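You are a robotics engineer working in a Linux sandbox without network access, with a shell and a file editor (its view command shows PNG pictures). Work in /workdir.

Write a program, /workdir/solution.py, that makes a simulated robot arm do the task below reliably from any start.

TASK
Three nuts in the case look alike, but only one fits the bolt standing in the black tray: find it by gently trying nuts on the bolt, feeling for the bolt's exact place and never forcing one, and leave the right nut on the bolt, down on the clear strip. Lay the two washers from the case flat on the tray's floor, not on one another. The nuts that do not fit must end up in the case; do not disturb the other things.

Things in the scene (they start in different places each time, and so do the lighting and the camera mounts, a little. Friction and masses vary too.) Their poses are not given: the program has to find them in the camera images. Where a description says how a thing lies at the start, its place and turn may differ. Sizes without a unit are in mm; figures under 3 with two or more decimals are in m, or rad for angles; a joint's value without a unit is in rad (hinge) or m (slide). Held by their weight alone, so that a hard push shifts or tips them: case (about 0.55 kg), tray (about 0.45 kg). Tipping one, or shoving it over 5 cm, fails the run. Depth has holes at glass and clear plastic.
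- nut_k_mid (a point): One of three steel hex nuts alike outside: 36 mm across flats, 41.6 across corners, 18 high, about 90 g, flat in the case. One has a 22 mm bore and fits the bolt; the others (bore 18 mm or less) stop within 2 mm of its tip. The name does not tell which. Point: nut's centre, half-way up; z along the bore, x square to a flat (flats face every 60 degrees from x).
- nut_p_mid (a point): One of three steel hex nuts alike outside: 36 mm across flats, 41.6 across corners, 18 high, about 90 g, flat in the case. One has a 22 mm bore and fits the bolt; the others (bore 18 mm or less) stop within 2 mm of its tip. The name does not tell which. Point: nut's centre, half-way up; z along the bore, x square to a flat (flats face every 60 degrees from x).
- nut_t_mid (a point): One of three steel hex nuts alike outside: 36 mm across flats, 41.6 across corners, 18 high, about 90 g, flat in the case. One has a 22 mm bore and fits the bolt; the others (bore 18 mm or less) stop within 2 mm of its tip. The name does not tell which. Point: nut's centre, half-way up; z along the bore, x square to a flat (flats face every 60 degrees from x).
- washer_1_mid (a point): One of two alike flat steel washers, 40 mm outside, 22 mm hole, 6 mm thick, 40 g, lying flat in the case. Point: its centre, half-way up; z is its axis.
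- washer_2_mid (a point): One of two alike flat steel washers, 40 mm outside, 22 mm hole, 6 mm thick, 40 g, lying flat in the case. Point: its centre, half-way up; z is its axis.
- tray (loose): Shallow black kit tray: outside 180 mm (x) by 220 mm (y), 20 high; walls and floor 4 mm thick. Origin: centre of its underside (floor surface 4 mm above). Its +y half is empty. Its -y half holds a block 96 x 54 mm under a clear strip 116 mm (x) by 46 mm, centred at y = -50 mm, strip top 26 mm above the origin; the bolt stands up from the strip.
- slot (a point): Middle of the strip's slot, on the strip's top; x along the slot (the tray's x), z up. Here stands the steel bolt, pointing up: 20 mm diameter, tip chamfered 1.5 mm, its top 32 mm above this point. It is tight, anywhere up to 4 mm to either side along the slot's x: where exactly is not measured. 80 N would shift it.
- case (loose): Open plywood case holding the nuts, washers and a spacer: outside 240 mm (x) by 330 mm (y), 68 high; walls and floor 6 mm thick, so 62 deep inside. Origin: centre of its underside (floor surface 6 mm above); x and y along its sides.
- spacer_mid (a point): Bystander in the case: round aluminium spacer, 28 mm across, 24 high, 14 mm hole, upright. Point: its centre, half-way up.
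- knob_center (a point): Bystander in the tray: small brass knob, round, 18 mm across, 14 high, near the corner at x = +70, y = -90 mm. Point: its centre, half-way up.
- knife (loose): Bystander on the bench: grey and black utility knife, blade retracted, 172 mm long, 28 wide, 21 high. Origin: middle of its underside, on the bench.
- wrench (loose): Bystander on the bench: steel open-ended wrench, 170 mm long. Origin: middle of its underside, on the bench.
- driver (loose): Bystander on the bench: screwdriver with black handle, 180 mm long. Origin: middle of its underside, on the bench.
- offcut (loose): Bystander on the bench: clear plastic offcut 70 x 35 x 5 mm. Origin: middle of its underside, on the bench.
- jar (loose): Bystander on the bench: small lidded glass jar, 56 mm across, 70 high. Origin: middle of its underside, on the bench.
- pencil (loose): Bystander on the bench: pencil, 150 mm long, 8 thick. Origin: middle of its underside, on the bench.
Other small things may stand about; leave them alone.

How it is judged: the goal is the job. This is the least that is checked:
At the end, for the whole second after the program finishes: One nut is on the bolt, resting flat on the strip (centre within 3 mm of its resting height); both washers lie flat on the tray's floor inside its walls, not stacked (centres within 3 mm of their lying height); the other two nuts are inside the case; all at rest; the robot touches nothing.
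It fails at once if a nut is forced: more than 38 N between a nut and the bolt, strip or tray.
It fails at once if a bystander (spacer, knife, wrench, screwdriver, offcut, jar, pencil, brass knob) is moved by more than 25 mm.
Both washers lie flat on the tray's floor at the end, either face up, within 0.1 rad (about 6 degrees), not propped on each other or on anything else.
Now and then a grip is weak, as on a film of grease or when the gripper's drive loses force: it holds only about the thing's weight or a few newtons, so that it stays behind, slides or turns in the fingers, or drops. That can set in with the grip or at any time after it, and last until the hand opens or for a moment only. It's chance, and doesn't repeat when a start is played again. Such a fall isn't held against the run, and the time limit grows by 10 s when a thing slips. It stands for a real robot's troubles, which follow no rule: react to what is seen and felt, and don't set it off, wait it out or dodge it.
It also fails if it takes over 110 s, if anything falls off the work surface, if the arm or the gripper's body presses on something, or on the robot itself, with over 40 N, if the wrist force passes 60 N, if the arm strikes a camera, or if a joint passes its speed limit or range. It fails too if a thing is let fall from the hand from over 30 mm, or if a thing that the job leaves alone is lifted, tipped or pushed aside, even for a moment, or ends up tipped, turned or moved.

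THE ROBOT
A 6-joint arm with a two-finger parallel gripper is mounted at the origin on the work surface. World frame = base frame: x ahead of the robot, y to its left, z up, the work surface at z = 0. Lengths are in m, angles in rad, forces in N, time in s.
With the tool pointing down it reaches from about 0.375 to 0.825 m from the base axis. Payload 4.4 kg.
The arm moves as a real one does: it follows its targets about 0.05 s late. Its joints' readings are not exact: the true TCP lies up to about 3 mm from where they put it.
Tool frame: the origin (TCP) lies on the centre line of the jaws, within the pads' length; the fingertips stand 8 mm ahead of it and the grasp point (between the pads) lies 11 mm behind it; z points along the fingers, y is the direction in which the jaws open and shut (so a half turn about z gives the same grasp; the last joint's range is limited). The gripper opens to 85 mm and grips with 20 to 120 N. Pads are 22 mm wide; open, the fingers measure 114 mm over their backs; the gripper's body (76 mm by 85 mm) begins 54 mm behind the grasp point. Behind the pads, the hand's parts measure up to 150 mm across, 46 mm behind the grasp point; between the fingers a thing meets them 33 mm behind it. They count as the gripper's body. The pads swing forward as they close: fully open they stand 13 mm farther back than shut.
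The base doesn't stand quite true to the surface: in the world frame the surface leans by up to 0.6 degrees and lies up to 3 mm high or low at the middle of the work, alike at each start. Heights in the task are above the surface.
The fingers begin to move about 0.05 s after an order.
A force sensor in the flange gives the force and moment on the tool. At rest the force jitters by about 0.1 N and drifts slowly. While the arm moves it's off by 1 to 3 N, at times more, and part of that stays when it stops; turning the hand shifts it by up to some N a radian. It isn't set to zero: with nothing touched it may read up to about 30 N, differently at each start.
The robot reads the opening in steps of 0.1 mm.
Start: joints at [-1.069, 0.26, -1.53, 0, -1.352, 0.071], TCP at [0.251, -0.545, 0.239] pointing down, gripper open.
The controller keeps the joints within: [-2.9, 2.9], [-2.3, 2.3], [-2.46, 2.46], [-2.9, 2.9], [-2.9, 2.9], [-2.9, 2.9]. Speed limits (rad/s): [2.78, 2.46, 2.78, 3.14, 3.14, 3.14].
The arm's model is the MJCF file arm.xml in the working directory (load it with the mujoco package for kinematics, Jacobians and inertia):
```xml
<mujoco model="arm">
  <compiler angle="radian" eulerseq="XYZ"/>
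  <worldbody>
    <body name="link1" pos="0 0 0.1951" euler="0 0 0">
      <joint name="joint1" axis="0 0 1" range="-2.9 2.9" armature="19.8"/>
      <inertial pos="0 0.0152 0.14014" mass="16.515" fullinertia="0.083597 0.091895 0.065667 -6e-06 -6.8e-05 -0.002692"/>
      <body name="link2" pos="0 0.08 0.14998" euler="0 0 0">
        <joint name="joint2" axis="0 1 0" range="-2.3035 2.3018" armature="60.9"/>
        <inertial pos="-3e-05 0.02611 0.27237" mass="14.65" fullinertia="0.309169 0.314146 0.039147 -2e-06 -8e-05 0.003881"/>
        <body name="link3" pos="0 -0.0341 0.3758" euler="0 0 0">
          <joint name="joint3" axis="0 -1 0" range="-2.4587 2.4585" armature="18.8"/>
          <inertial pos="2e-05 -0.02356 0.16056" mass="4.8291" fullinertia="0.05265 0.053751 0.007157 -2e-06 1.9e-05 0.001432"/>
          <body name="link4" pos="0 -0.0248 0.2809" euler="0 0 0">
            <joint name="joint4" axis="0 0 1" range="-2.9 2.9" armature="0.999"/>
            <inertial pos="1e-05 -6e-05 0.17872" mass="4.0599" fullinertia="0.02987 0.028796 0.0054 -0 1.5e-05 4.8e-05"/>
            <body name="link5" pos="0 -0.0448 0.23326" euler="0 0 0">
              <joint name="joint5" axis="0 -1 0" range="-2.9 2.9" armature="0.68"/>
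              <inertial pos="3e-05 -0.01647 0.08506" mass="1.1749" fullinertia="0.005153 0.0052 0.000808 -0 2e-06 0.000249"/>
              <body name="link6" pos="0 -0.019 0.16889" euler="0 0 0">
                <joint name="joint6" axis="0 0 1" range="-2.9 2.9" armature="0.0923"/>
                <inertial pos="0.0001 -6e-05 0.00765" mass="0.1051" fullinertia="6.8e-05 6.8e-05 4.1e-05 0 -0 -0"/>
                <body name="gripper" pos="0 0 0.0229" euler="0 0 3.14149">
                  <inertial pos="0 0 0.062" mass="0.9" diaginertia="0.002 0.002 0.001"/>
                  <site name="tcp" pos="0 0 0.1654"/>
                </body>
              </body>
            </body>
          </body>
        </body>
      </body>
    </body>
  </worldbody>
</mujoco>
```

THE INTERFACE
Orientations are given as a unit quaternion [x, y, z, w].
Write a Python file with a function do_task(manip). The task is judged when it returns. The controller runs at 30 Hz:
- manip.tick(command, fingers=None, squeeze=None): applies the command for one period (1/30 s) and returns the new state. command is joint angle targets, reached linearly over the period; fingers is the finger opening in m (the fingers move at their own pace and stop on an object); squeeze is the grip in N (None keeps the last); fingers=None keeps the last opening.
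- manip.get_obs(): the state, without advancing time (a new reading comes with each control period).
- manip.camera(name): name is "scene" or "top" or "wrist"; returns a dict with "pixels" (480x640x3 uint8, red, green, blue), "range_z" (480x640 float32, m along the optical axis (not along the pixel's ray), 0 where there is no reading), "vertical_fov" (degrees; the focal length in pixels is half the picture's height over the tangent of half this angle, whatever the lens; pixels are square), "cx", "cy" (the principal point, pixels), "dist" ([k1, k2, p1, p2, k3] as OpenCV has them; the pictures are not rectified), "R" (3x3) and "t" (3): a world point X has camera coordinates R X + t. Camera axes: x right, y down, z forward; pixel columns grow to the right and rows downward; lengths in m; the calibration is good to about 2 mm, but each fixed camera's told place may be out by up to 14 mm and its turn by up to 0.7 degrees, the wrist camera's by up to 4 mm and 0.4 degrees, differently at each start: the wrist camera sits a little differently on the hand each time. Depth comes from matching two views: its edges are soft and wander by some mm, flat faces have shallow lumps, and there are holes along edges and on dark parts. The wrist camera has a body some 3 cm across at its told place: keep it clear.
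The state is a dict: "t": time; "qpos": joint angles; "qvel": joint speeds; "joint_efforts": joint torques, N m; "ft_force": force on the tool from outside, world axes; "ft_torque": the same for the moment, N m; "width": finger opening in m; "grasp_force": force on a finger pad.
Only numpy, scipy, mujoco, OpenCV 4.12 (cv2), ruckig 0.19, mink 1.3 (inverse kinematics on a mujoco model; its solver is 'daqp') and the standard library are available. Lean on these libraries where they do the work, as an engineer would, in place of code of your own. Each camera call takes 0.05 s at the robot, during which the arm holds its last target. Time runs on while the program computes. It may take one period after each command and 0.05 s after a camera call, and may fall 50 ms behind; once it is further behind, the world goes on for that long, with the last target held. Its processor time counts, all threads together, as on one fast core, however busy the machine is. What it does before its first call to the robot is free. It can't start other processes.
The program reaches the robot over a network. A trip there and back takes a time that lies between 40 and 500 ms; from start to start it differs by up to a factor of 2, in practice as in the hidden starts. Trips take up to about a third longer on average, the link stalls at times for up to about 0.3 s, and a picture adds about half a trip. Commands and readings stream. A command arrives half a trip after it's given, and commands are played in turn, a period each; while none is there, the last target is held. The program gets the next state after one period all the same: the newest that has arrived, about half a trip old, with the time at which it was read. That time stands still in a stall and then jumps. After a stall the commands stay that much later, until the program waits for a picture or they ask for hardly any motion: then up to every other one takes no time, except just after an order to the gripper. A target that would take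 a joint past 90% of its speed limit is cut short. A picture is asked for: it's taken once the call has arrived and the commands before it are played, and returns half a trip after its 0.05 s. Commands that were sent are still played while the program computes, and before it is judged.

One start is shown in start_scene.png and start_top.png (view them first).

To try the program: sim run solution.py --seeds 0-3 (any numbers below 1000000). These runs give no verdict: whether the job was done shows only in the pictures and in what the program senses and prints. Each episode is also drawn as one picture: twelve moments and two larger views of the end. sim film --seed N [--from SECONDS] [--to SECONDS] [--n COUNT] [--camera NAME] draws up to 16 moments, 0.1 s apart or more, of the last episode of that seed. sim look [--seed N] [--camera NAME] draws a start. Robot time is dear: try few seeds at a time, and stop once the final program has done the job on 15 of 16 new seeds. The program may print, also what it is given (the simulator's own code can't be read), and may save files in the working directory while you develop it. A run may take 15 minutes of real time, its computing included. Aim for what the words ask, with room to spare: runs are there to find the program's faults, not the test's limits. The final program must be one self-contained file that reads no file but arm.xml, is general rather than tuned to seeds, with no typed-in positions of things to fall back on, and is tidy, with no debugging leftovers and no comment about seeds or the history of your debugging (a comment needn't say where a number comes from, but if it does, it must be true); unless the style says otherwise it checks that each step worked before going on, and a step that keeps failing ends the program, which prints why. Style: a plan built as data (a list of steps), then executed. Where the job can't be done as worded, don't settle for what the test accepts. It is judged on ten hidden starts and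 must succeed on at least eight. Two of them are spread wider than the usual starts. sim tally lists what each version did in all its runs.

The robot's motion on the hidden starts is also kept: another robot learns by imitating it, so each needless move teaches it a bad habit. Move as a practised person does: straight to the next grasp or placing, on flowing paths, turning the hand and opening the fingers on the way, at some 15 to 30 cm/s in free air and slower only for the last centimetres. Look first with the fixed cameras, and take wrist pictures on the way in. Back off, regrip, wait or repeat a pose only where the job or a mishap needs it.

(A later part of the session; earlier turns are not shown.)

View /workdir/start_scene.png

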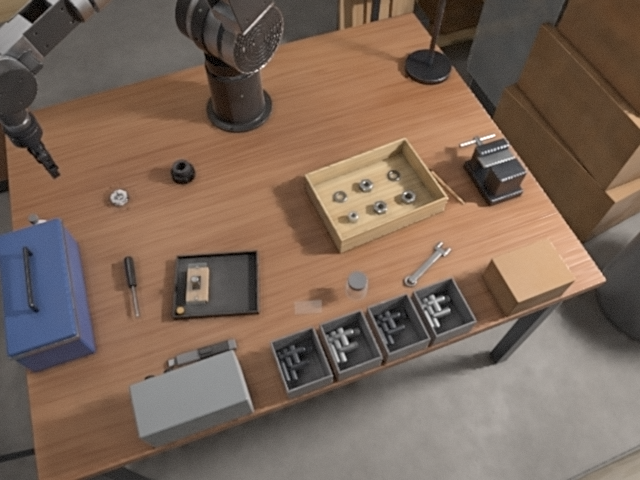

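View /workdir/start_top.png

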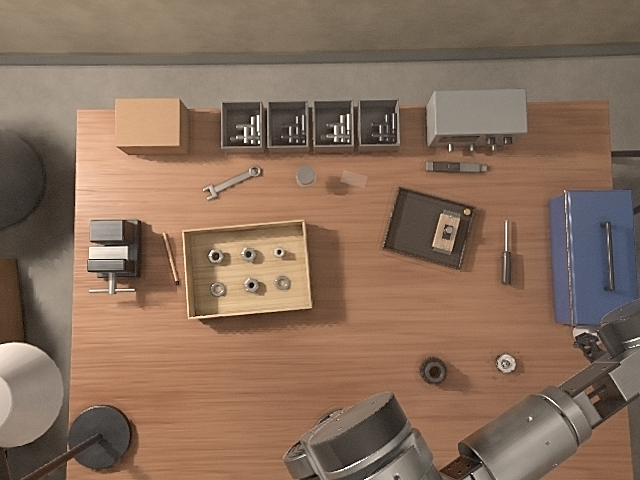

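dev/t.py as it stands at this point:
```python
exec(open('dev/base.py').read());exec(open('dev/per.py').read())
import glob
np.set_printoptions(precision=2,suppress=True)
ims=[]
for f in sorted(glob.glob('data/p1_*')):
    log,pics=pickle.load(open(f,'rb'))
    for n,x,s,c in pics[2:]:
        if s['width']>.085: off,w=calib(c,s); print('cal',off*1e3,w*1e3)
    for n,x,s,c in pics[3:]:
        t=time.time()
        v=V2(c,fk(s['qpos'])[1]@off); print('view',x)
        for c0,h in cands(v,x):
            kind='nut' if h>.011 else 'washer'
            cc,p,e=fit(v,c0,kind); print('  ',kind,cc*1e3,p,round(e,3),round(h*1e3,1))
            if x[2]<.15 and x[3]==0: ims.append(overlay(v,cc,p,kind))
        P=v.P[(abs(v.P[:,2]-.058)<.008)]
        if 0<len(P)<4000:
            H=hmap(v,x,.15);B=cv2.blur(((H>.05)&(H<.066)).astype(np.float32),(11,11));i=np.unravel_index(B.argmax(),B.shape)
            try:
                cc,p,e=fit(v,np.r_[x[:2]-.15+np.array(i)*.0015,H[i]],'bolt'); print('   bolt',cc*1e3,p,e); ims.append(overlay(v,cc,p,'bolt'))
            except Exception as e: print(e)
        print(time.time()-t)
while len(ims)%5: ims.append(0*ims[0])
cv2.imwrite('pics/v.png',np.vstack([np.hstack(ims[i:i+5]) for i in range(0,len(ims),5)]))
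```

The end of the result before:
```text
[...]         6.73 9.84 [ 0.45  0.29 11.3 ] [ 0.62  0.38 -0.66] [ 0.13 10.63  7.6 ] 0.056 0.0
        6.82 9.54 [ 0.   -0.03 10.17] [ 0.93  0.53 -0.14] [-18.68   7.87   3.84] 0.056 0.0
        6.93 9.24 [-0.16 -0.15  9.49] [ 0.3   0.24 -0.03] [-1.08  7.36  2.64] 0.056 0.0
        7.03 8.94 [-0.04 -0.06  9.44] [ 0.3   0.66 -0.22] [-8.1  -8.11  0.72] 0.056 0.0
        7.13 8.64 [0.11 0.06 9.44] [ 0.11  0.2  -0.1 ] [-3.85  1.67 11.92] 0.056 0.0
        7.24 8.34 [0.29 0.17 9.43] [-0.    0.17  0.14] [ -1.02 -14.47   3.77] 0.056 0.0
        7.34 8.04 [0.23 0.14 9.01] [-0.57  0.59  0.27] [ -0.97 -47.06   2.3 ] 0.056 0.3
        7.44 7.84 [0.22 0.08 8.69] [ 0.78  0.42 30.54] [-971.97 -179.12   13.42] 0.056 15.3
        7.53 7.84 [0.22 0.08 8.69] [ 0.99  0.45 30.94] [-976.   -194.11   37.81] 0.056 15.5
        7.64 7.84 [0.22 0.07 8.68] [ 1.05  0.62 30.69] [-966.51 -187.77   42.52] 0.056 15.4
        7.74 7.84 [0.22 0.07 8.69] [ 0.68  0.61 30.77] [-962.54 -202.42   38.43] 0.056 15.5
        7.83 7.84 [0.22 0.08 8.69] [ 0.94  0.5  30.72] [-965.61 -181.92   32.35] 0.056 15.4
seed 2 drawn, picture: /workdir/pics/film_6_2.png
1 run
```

```bash
cd /workdir; cat > dev/plot.py <<'E'
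import numpy as np, cv2
def plot(panels,path,W=1500,H=230):
    out=[];cols=[(200,0,0),(0,150,0),(0,0,220),(0,0,0),(200,0,200),(0,160,200)]
    for name,t,Y in panels:
        Y=np.array(Y,float).reshape(len(t),-1);t=np.array(t);im=np.full((H,W,3),255,np.uint8)
        lo,hi=np.nanmin(Y),np.nanmax(Y)+1e-9
        fx=lambda t:60+(t-t0)/(t1-t0)*(W-70);fy=lambda y:H-20-(y-lo)/(hi-lo)*(H-35);t0,t1=t[0],t[-1]
        def ticks(a,b,n):
            s=10**np.floor(np.log10((b-a)/n));s*=[k for k in(1,2,5,10) if (b-a)/(s*k)<=n][0];return np.arange(np.ceil(a/s)*s,b,s)
        for y in ticks(lo,hi,9): cv2.line(im,(60,int(fy(y))),(W,int(fy(y))),(225,)*3);cv2.putText(im,'%g'%round(y,5),(2,int(fy(y))+4),0,.4,(0,0,0))
        for x in ticks(t0,t1,30): cv2.line(im,(int(fx(x)),0),(int(fx(x)),H-20),(225,)*3);cv2.putText(im,'%g'%round(x,3),(int(fx(x))-8,H-5),0,.4,(0,0,0))
        for j in range(Y.shape[1]): cv2.polylines(im,[np.c_[fx(t),fy(Y[:,j])].astype(np.int32)],0,cols[j],1,cv2.LINE_AA)
        cv2.putText(im,name,(70,14),0,.5,(0,0,0));out.append(im)
    cv2.imwrite(path,np.vstack(out))
E
cat > dev/t.py <<'E'
exec(open('dev/base.py').read());exec(open('dev/plot.py').read())
import glob
np.set_printoptions(precision=2,suppress=True,linewidth=200)
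f=sorted(glob.glob('data/p1_*'))[1]
log,pics=pickle.load(open(f,'rb'))
t=np.array([s['t'] for _,s in log]);X=np.array([x for x,_ in log]);P=np.array([fk(s['qpos'])[0] for _,s in log])
plot([('z',t,np.c_[X[:,2],P[:,2]]*1e3),('x',t,np.c_[X[:,0],P[:,0]]*1e3),('y',t,np.c_[X[:,1],P[:,1]]*1e3),('F',t,[s['ft_force']-log[0][1]['ft_force'] for _,s in log])],'pics/v.png')
for f in sorted(glob.glob('data/p1_*')):
  log,pics=pickle.load(open(f,'rb'))
  c=pics[2][3];p,R=fk(pics[2][2]['qpos']);mt=R.T@(-c['R'].T@c['t']-p);mR=c['R']@R
  for n,x,s,c in pics[3:]:
    R=c['R'].T@mR;p=-c['R'].T@c['t']-R@mt
    print((p-x[:3])*1e3,(fk(s['qpos'])[0]-x[:3])*1e3,s['qvel']*100)
E
python dev/t.py; sim film --seed 2 --from 9 --to 10.3 --n 8 --camera wrist
```

View /workdir/pics/v.png

```text
[-2.15  1.08 -0.8 ] [-0.53  0.67 -0.21] [ 0.    0.27  0.91 -0.01  0.15 -0.01]
[-0.55  1.06  1.  ] [-3.81  1.57 -5.72] [-0.02 -0.73  3.24  0.05  0.17 -0.02]
[ 5.22 -1.29  2.08] [ 4.06 -1.09  1.75] [-0.01  0.09 -0.1   0.05 -2.57 -0.24]
[-1.22 -0.12 -1.22] [-1.23 -0.12 -1.19] [ 0.05  0.06  0.11  0.02 -0.    0.05]
[-3.13 -1.27 -0.55] [ -5.22  -1.27 -10.21] [ 0.23 -2.91  0.22  0.13  1.38  0.02]
[1.08 1.19 4.27] [1.08 1.19 4.27] [-0.03  0.01 -0.09  0.01  0.08 -0.55]
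[-1.2   1.01 -0.02] [-0.69  0.86  0.12] [-0.01  0.03 -0.02 -0.04  0.13 -0.03]
[1.37 0.86 2.59] [-3.7   1.94 -6.06] [-0.17  0.65  2.08 -0.05  0.01  0.  ]
[ 5.04 -1.75  2.59] [ 3.78 -1.52  2.3 ] [-0.04  0.04 -0.11 -0.06 -1.84 -0.32]
[-0.32 -0.02  0.35] [-0.35 -0.04  0.35] [ 0.04 -0.   -0.02 -0.04 -0.03 -0.07]
[-3.45 -2.32 -1.03] [ -6.22  -2.14 -11.88] [ 0.16 -4.37  0.07  0.09  1.86  0.06]
[1.08 1.05 5.18] [0.98 0.97 4.84] [-0.09  1.66  0.   -0.03 -0.02 -0.89]
[-0.76  1.35  0.9 ] [-1.22  1.56 -1.04] [ 0.02  1.84 -0.03  0.05  0.27 -0.11]
[-2.92 -1.71 -0.99] [-5.48 -0.52 -6.5 ] [ 3.71 -0.95  0.12 -0.06  0.31 -0.02]
[0.03 0.15 0.59] [0.03 0.16 0.59] [-0.03 -0.01  0.02 -0.01 -0.06 -0.36]
[0.32 0.58 0.84] [0.02 0.35 0.81] [ 0.   -0.   -0.06 -0.04 -0.68  0.14]
[-1.33 -2.03  2.4 ] [-4.95 -4.36 -7.2 ] [ 0.07 -1.18  4.3  -0.03  2.58  0.03]
[ 4.77  3.91 -1.75] [4.05 3.29 0.33] [-0.02 -9.07 -3.17  0.   -1.82 -0.91]
picture: /workdir/pics/part_0_2.png
```

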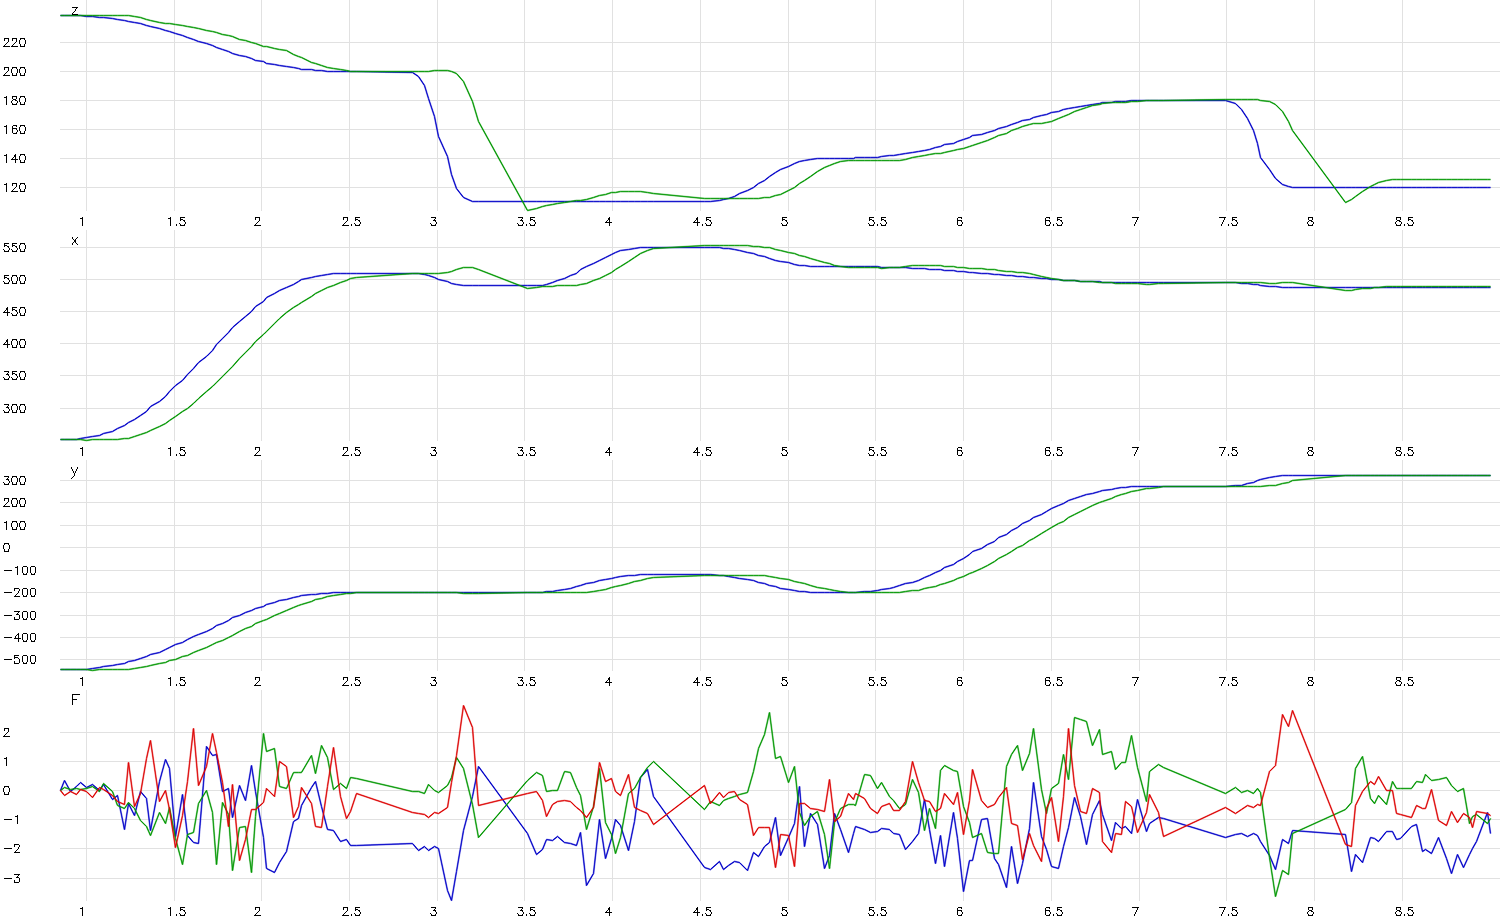

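```bash
cd /workdir; cat dev/base.py > dev/probe3.py; cat >> dev/probe3.py <<'E'
def do_task(m):
    b=Bot(m)
    b.move([.5,-.2,.25,0],T=2); b.wait(1)
    for T in(.5,.9,1.4):
        b.move([.5,-.2,.16,0],T=T); b.wait(1.2); b.move([.5,-.2,.25,0],T=T); b.wait(1.2)
    b.move([.55,.25,.25,.5],T=1.8); b.wait(1.2,fingers=.056)
    b.move([.58,.25,.19,0],T=.9); b.wait(.3)
    x=b.x.copy()
    for i in range(45): x[2]-=.004*DT; b.tick(x,fingers=.0)
    b.wait(.5,fingers=.05)
    for i in range(30): x[2]-=.02*DT; b.tick(x)
    b.wait(1)
    b.save('p3')
E
sim run dev/probe3.py --seeds 4
cat > dev/t.py <<'E'
exec(open('dev/base.py').read());exec(open('dev/plot.py').read())
import glob
np.set_printoptions(precision=2,suppress=True,linewidth=200)
f=sorted(glob.glob('data/p3_*'))[-1]
log,pics=pickle.load(open(f,'rb'))
t=np.array([s['t'] for _,s in log]);X=np.array([x for x,_ in log]);P=np.array([fk(s['qpos'])[0] for _,s in log]);Q=np.array([s['qpos'] for _,s in log])
q=Q[0];C=[]
for x in X: q=ik(x[:3],x[3],q);C.append(q)
C=np.array(C);tc=np.arange(len(t))*DT
I=lambda A,d:np.array([np.interp(t-d,tc,a) for a in A.T]).T
d=min(np.arange(0,.5,.005),key=lambda d:np.abs(I(X[:,:3],d)-P).sum());print(d)
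plot([('z',t,P[:,2]*1e3),('err xyz',t,(P-I(X[:,:3],d))*1e3),('err q',t,(Q-I(C,d))*1e3),('age',t,tc-t),('w',t,[s['width'] for _,s in log]),('eff',t,[s['joint_efforts']-log[100][1]['joint_efforts'] for _,s in log])],'pics/v.png',W=1900)
E
python dev/t.py
```

View /workdir/pics/v.png

```text
seed 4: ran (25.41 s)
  peaks (forces smoothed over 0.04 s; joint_speed as a share of its limit): {'wrist_N': 2.55, 'joint_speed': 0.32}
seed 4 drawn, picture: /workdir/pics/film_7_4.png
1 run
0.2
```

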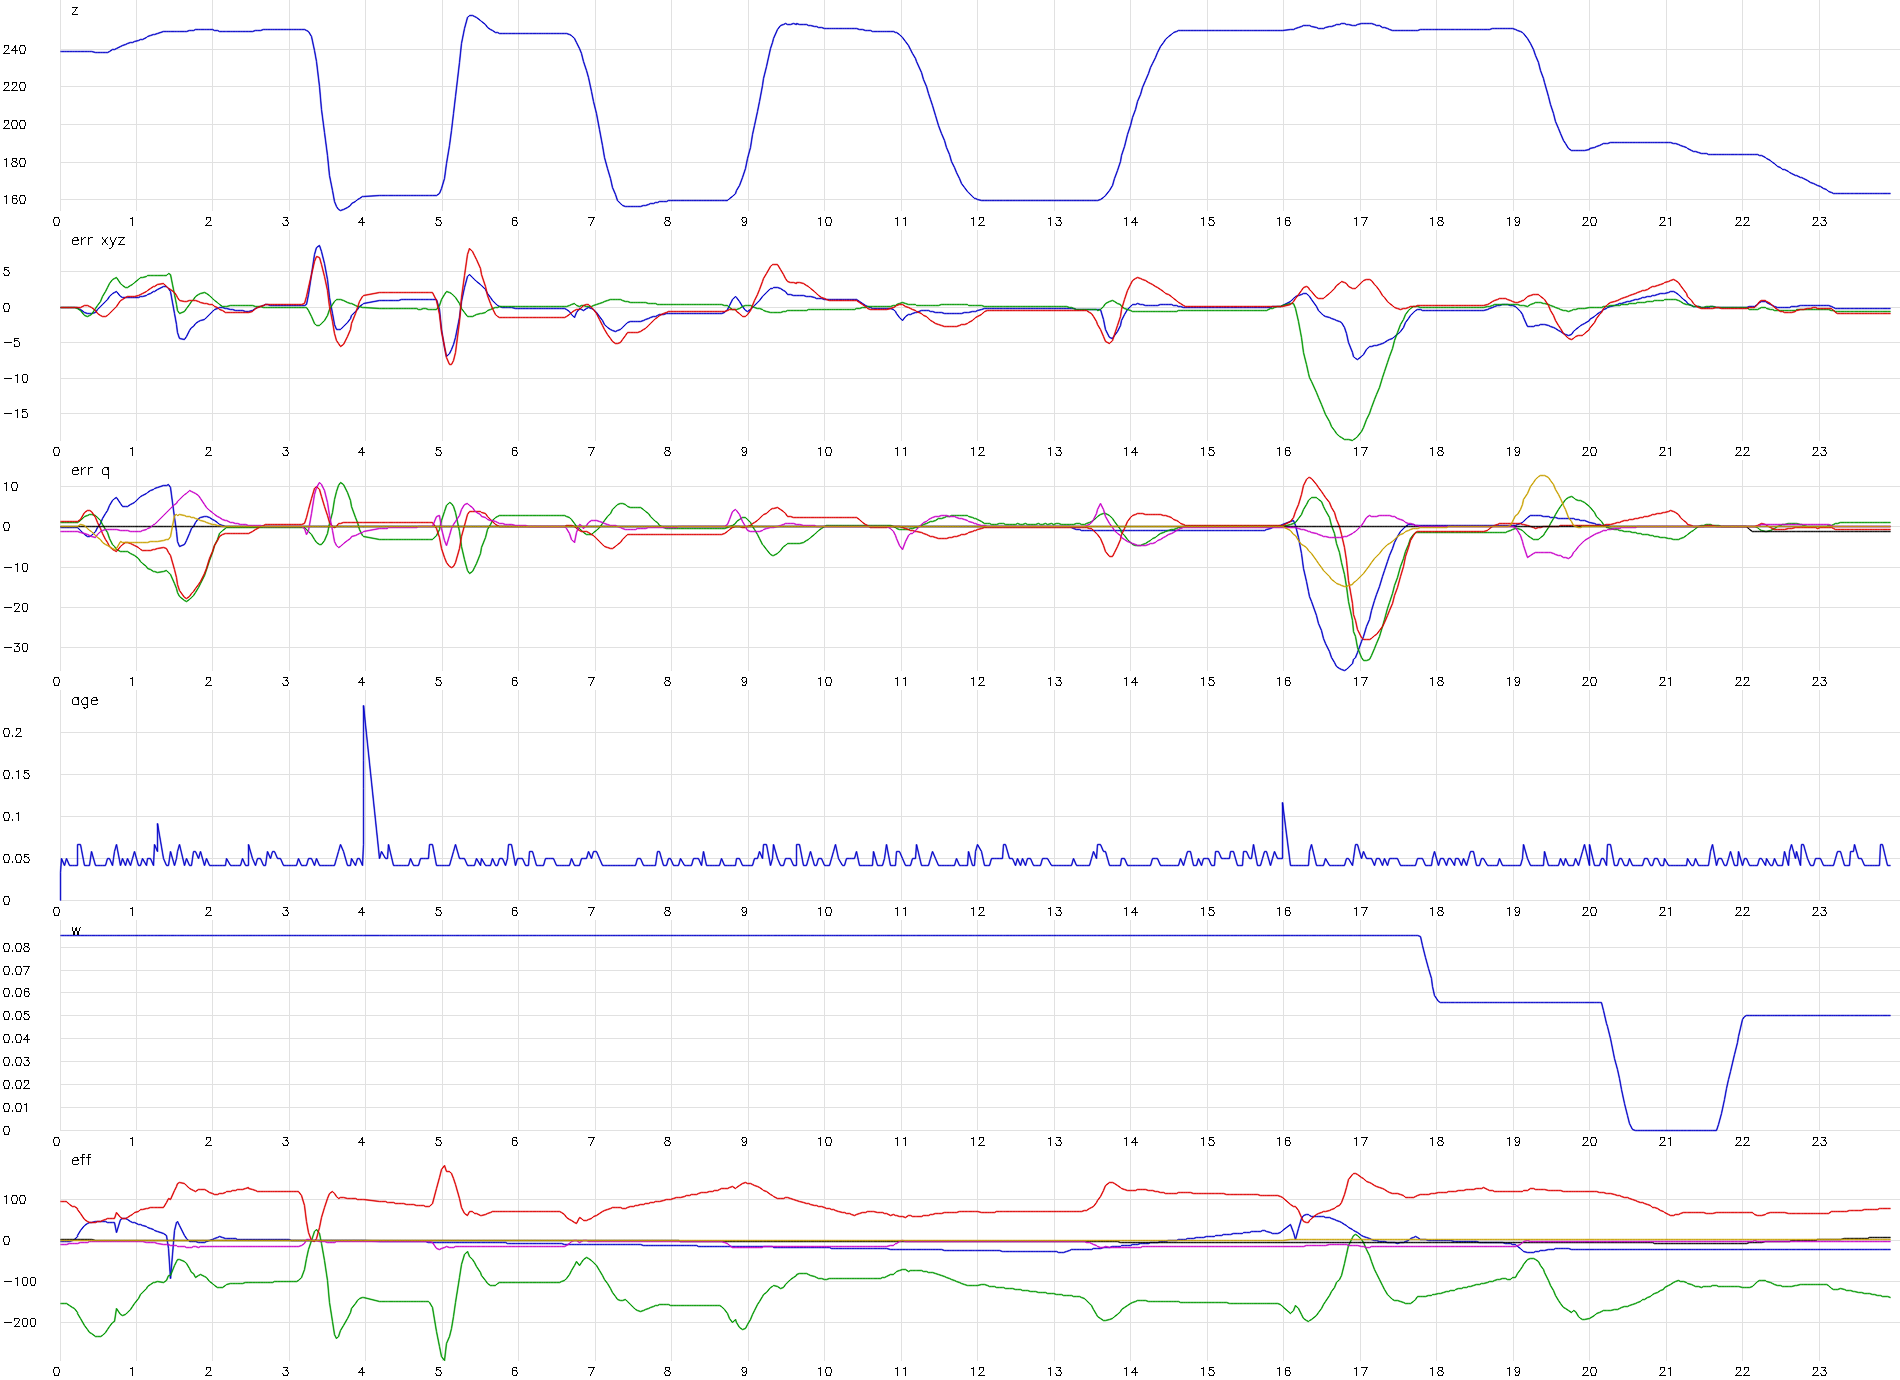

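```bash
cd /workdir; cat > dev/t.py <<'E'
exec(open('dev/base.py').read());exec(open('dev/plot.py').read())
import glob
np.set_printoptions(precision=2,suppress=True,linewidth=200)
f=sorted(glob.glob('data/p3_*'))[-1]
log,pics=pickle.load(open(f,'rb'))
t=np.array([s['t'] for _,s in log]);X=np.array([x for x,_ in log]);Q=np.array([s['qpos'] for _,s in log]);V=np.array([s['qvel'] for _,s in log]);E=np.array([s['joint_efforts'] for _,s in log])
q=Q[0];C=[]
for x in X: q=ik(x[:3],x[3],q);C.append(q)
C=np.array(C);tc=np.arange(len(t))*DT
_,u=np.unique(t,return_index=True);t,Q,V,E=t[u],Q[u],V[u],E[u]
G=[];MM=[]
for q,v in zip(Q,V):
    D.qpos[:]=q;D.qvel[:]=v;mujoco.mj_forward(M,D);G.append(D.qfrc_bias.copy());A=np.zeros((6,6));mujoco.mj_fullM(M,A,D.qM) if hasattr(D,'qM') else mujoco.mj_fullM(M,D,A);MM.append(A)
G=np.array(G);MM=np.array(MM);print(MM[200])
I=lambda A,d:np.array([np.interp(t-d,tc,a) for a in A.T]).T
cum=lambda e:np.r_[0,np.cumsum((e[1:]+e[:-1])/2*np.diff(t))]
pan=[]
for j in(1,2,4):
  for a,b in((3,4.6),(4.8,6.4),(6.5,8.4),(8.6,10.5),(10.8,13),(13.4,15.5),(18.8,21.9)):
    k=(t>a)&(t<b);best=[]
    for d in np.arange(.1,.3,.0041667):
        e=(I(C,d)-Q)[:,j];vc=(I(C,d-.016)-I(C,d+.016))[:,j]/.032
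        A=np.c_[e,cum(e),vc-V[:,j],np.ones(len(t))][k];y=(E-G)[k,j];co=np.linalg.lstsq(A,y,rcond=None)[0];best.append((np.std(A@co-y),d,co))
    print(j,a,min(best,key=lambda b:b[0]))
Acc=np.gradient(V,t,axis=0);F=E-G-np.einsum('nij,nj->ni',MM,Acc)
plot([('fric j%d, vel*100'%j,t,np.c_[F[:,j],V[:,j]*(100 if j<3 else 20)]) for j in(0,1,2,3,4)],'pics/v.png',W=1900,H=270)
E
python dev/t.py
```

View /workdir/pics/v.png

```text
Traceback (most recent call last):
  File "/workdir/dev/t.py", line 13, in <module>
    D.qpos[:]=q;D.qvel[:]=v;mujoco.mj_forward(M,D);G.append(D.qfrc_bias.copy());A=np.zeros((6,6));mujoco.mj_fullM(M,A,D.qM) if hasattr(D,'qM') else mujoco.mj_fullM(M,D,A);MM.append(A)
                                                                                                  ~~~~~~~~~~~~~~~^^^^^^^^^^
TypeError: mj_fullM(): incompatible function arguments. The following argument types are supported:
    1. (m: mujoco._structs.MjModel, d: mujoco._structs.MjData, dst: typing.Annotated[numpy.typing.NDArray[numpy.float64], "[m, n]", "flags.writeable", "flags.c_contiguous"]) -> None

Invoked with: <mujoco._structs.MjModel object at 0x7f7a4ad41eb0>, array([[0., 0., 0., 0., 0., 0.],
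       [0., 0., 0., 0., 0., 0.],
       [0., 0., 0., 0., 0., 0.],
       [0., 0., 0., 0., 0., 0.],
       [0., 0., 0., 0., 0., 0.],
       [0., 0., 0., 0., 0., 0.]]), array([22.55, 65.52, -0.46, 20.6 , -1.73,  0.01,  1.09, -0.07,  0.08,  0.2 ,  0.76, -0.  ,  0.12,  0.01,  0.01,  0.09, -0.  ,  0.  , -0.  , -0.  , -0.  ])
```

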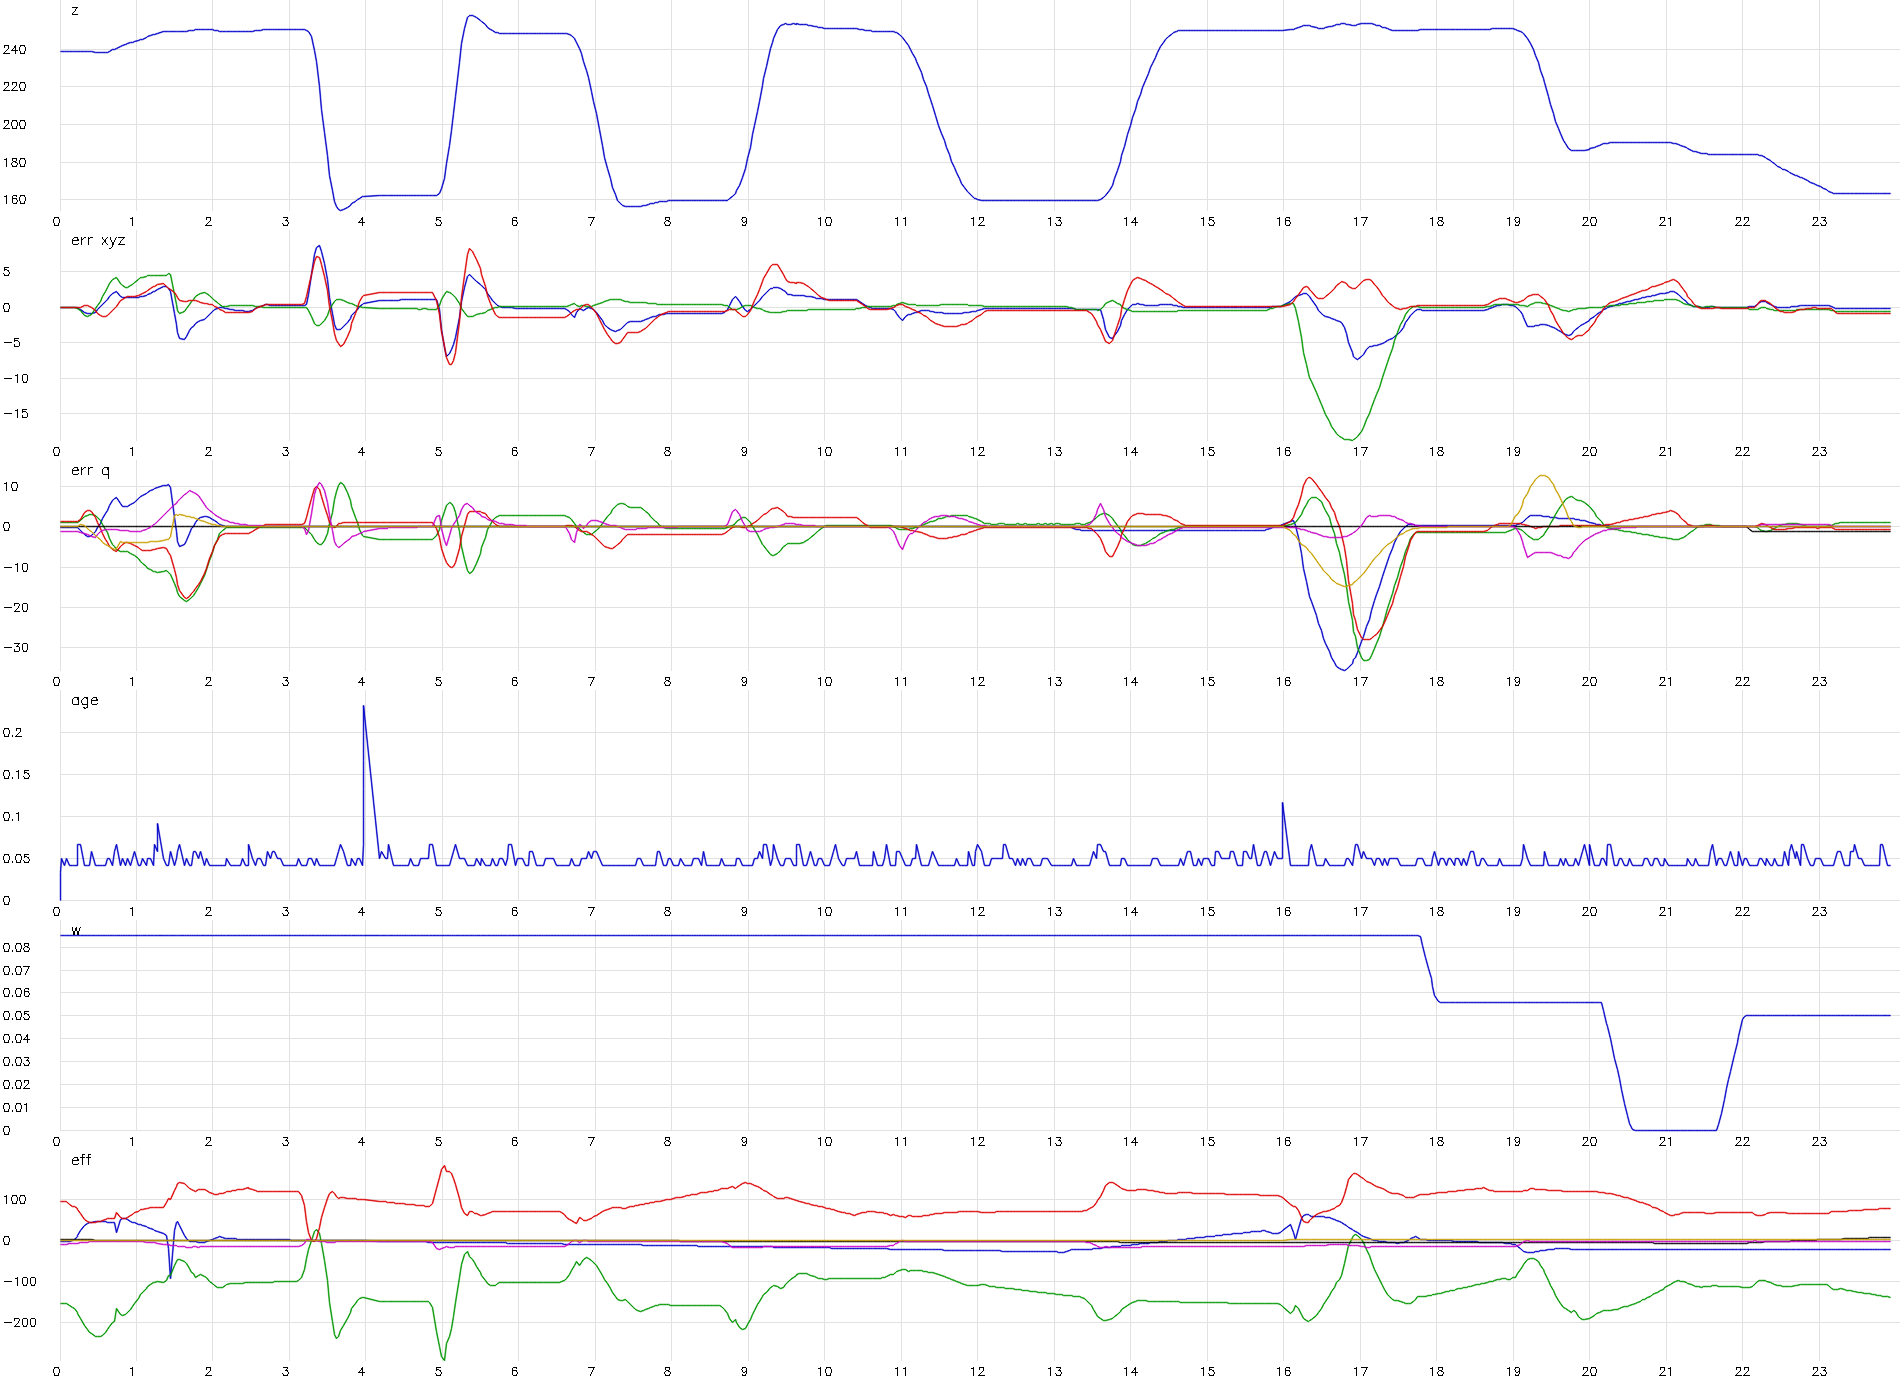

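```bash
cd /workdir; sed -i "s/mujoco.mj_fullM(M,A,D.qM) if hasattr(D,'qM') else //" dev/t.py; python dev/t.py
```

View /workdir/pics/v.png

```text
[[21.93 -0.47  0.01  0.18  0.01 -0.  ]
 [-0.47 64.99 -1.47  0.07  0.01 -0.  ]
 [ 0.01 -1.47 20.61 -0.08  0.12 -0.  ]
 [ 0.18  0.07 -0.08  1.09 -0.01  0.  ]
 [ 0.01  0.01  0.12 -0.01  0.76 -0.  ]
 [-0.   -0.   -0.    0.   -0.    0.09]]
1 3 (np.float64(3.5541034854569418), np.float64(0.11250009999999999), array([ 5235.26, -8821.32,   175.06,    17.54]))
1 4.8 (np.float64(5.323725454205492), np.float64(0.1), array([ 4593.52, -7707.12,   122.88,    31.72]))
1 6.5 (np.float64(3.0032369091162647), np.float64(0.1916673999999999), array([ 8999.07, 38471.94,   986.37,  -489.32]))
1 8.6 (np.float64(2.9706049969313426), np.float64(0.1875006999999999), array([ 7844.43, 33098.6 ,   811.73,  -422.91]))
1 10.8 (np.float64(0.7311783465091234), np.float64(0.1833339999999999), array([ 9035.28, 32549.32,   789.7 ,  -383.7 ]))
1 13.4 (np.float64(0.5409707682090593), np.float64(0.17500059999999992), array([ 8422.26, 30405.21,   623.54,  -334.5 ]))
1 18.8 (np.float64(3.2639485886012), np.float64(0.2000007999999999), array([ 8607.04, 33050.31,   918.35, -1049.16]))
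2 3 (np.float64(3.8470957483313066), np.float64(0.16666719999999993), array([4348.02, 3501.74,  336.93,    6.58]))
2 4.8 (np.float64(3.591687988302924), np.float64(0.1), array([2080.35, -829.75,   71.3 ,  -29.11]))
2 6.5 (np.float64(2.685808254508051), np.float64(0.1833339999999999), array([ 5512.99, 19216.5 ,   414.3 ,  -162.77]))
2 8.6 (np.float64(1.7289063611135111), np.float64(0.1875006999999999), array([ 6079.54, 19693.59,   331.59,  -185.33]))
2 10.8 (np.float64(0.5207805547051312), np.float64(0.1875006999999999), array([ 4001.18, 15684.99,    55.94,  -161.57]))
2 13.4 (np.float64(0.2588769678769177), np.float64(0.17500059999999992), array([ 4994.77, 18134.4 ,   250.68,  -122.63]))
2 18.8 (np.float64(0.6881121450826246), np.float64(0.1958340999999999), array([ 5065.31, 20190.84,   292.14,  -485.03]))
4 3 (np.float64(1.0272876632700887), np.float64(0.13333359999999997), array([ 328.59, 1188.71,   35.92,   -2.52]))
4 4.8 (np.float64(1.211684451443015), np.float64(0.1), array([189.33, 777.2 ,  19.03,  -1.95]))
4 6.5 (np.float64(1.2880318165977693), np.float64(0.1916673999999999), array([2686.03, 5464.46,    3.14,   28.43]))
4 8.6 (np.float64(0.9922177420396671), np.float64(0.1875006999999999), array([1820.75, 3909.38,   45.31,   18.48]))
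4 10.8 (np.float64(0.182012685498803), np.float64(0.1833339999999999), array([1512.35, 4709.9 ,   17.9 ,   25.15]))
4 13.4 (np.float64(0.16951378521066887), np.float64(0.17500059999999992), array([1466.75, 4834.44,   24.35,   18.26]))
4 18.8 (np.float64(0.6509380453939091), np.float64(0.1041667), array([375.33, 854.06,  39.28,  -0.96]))
```

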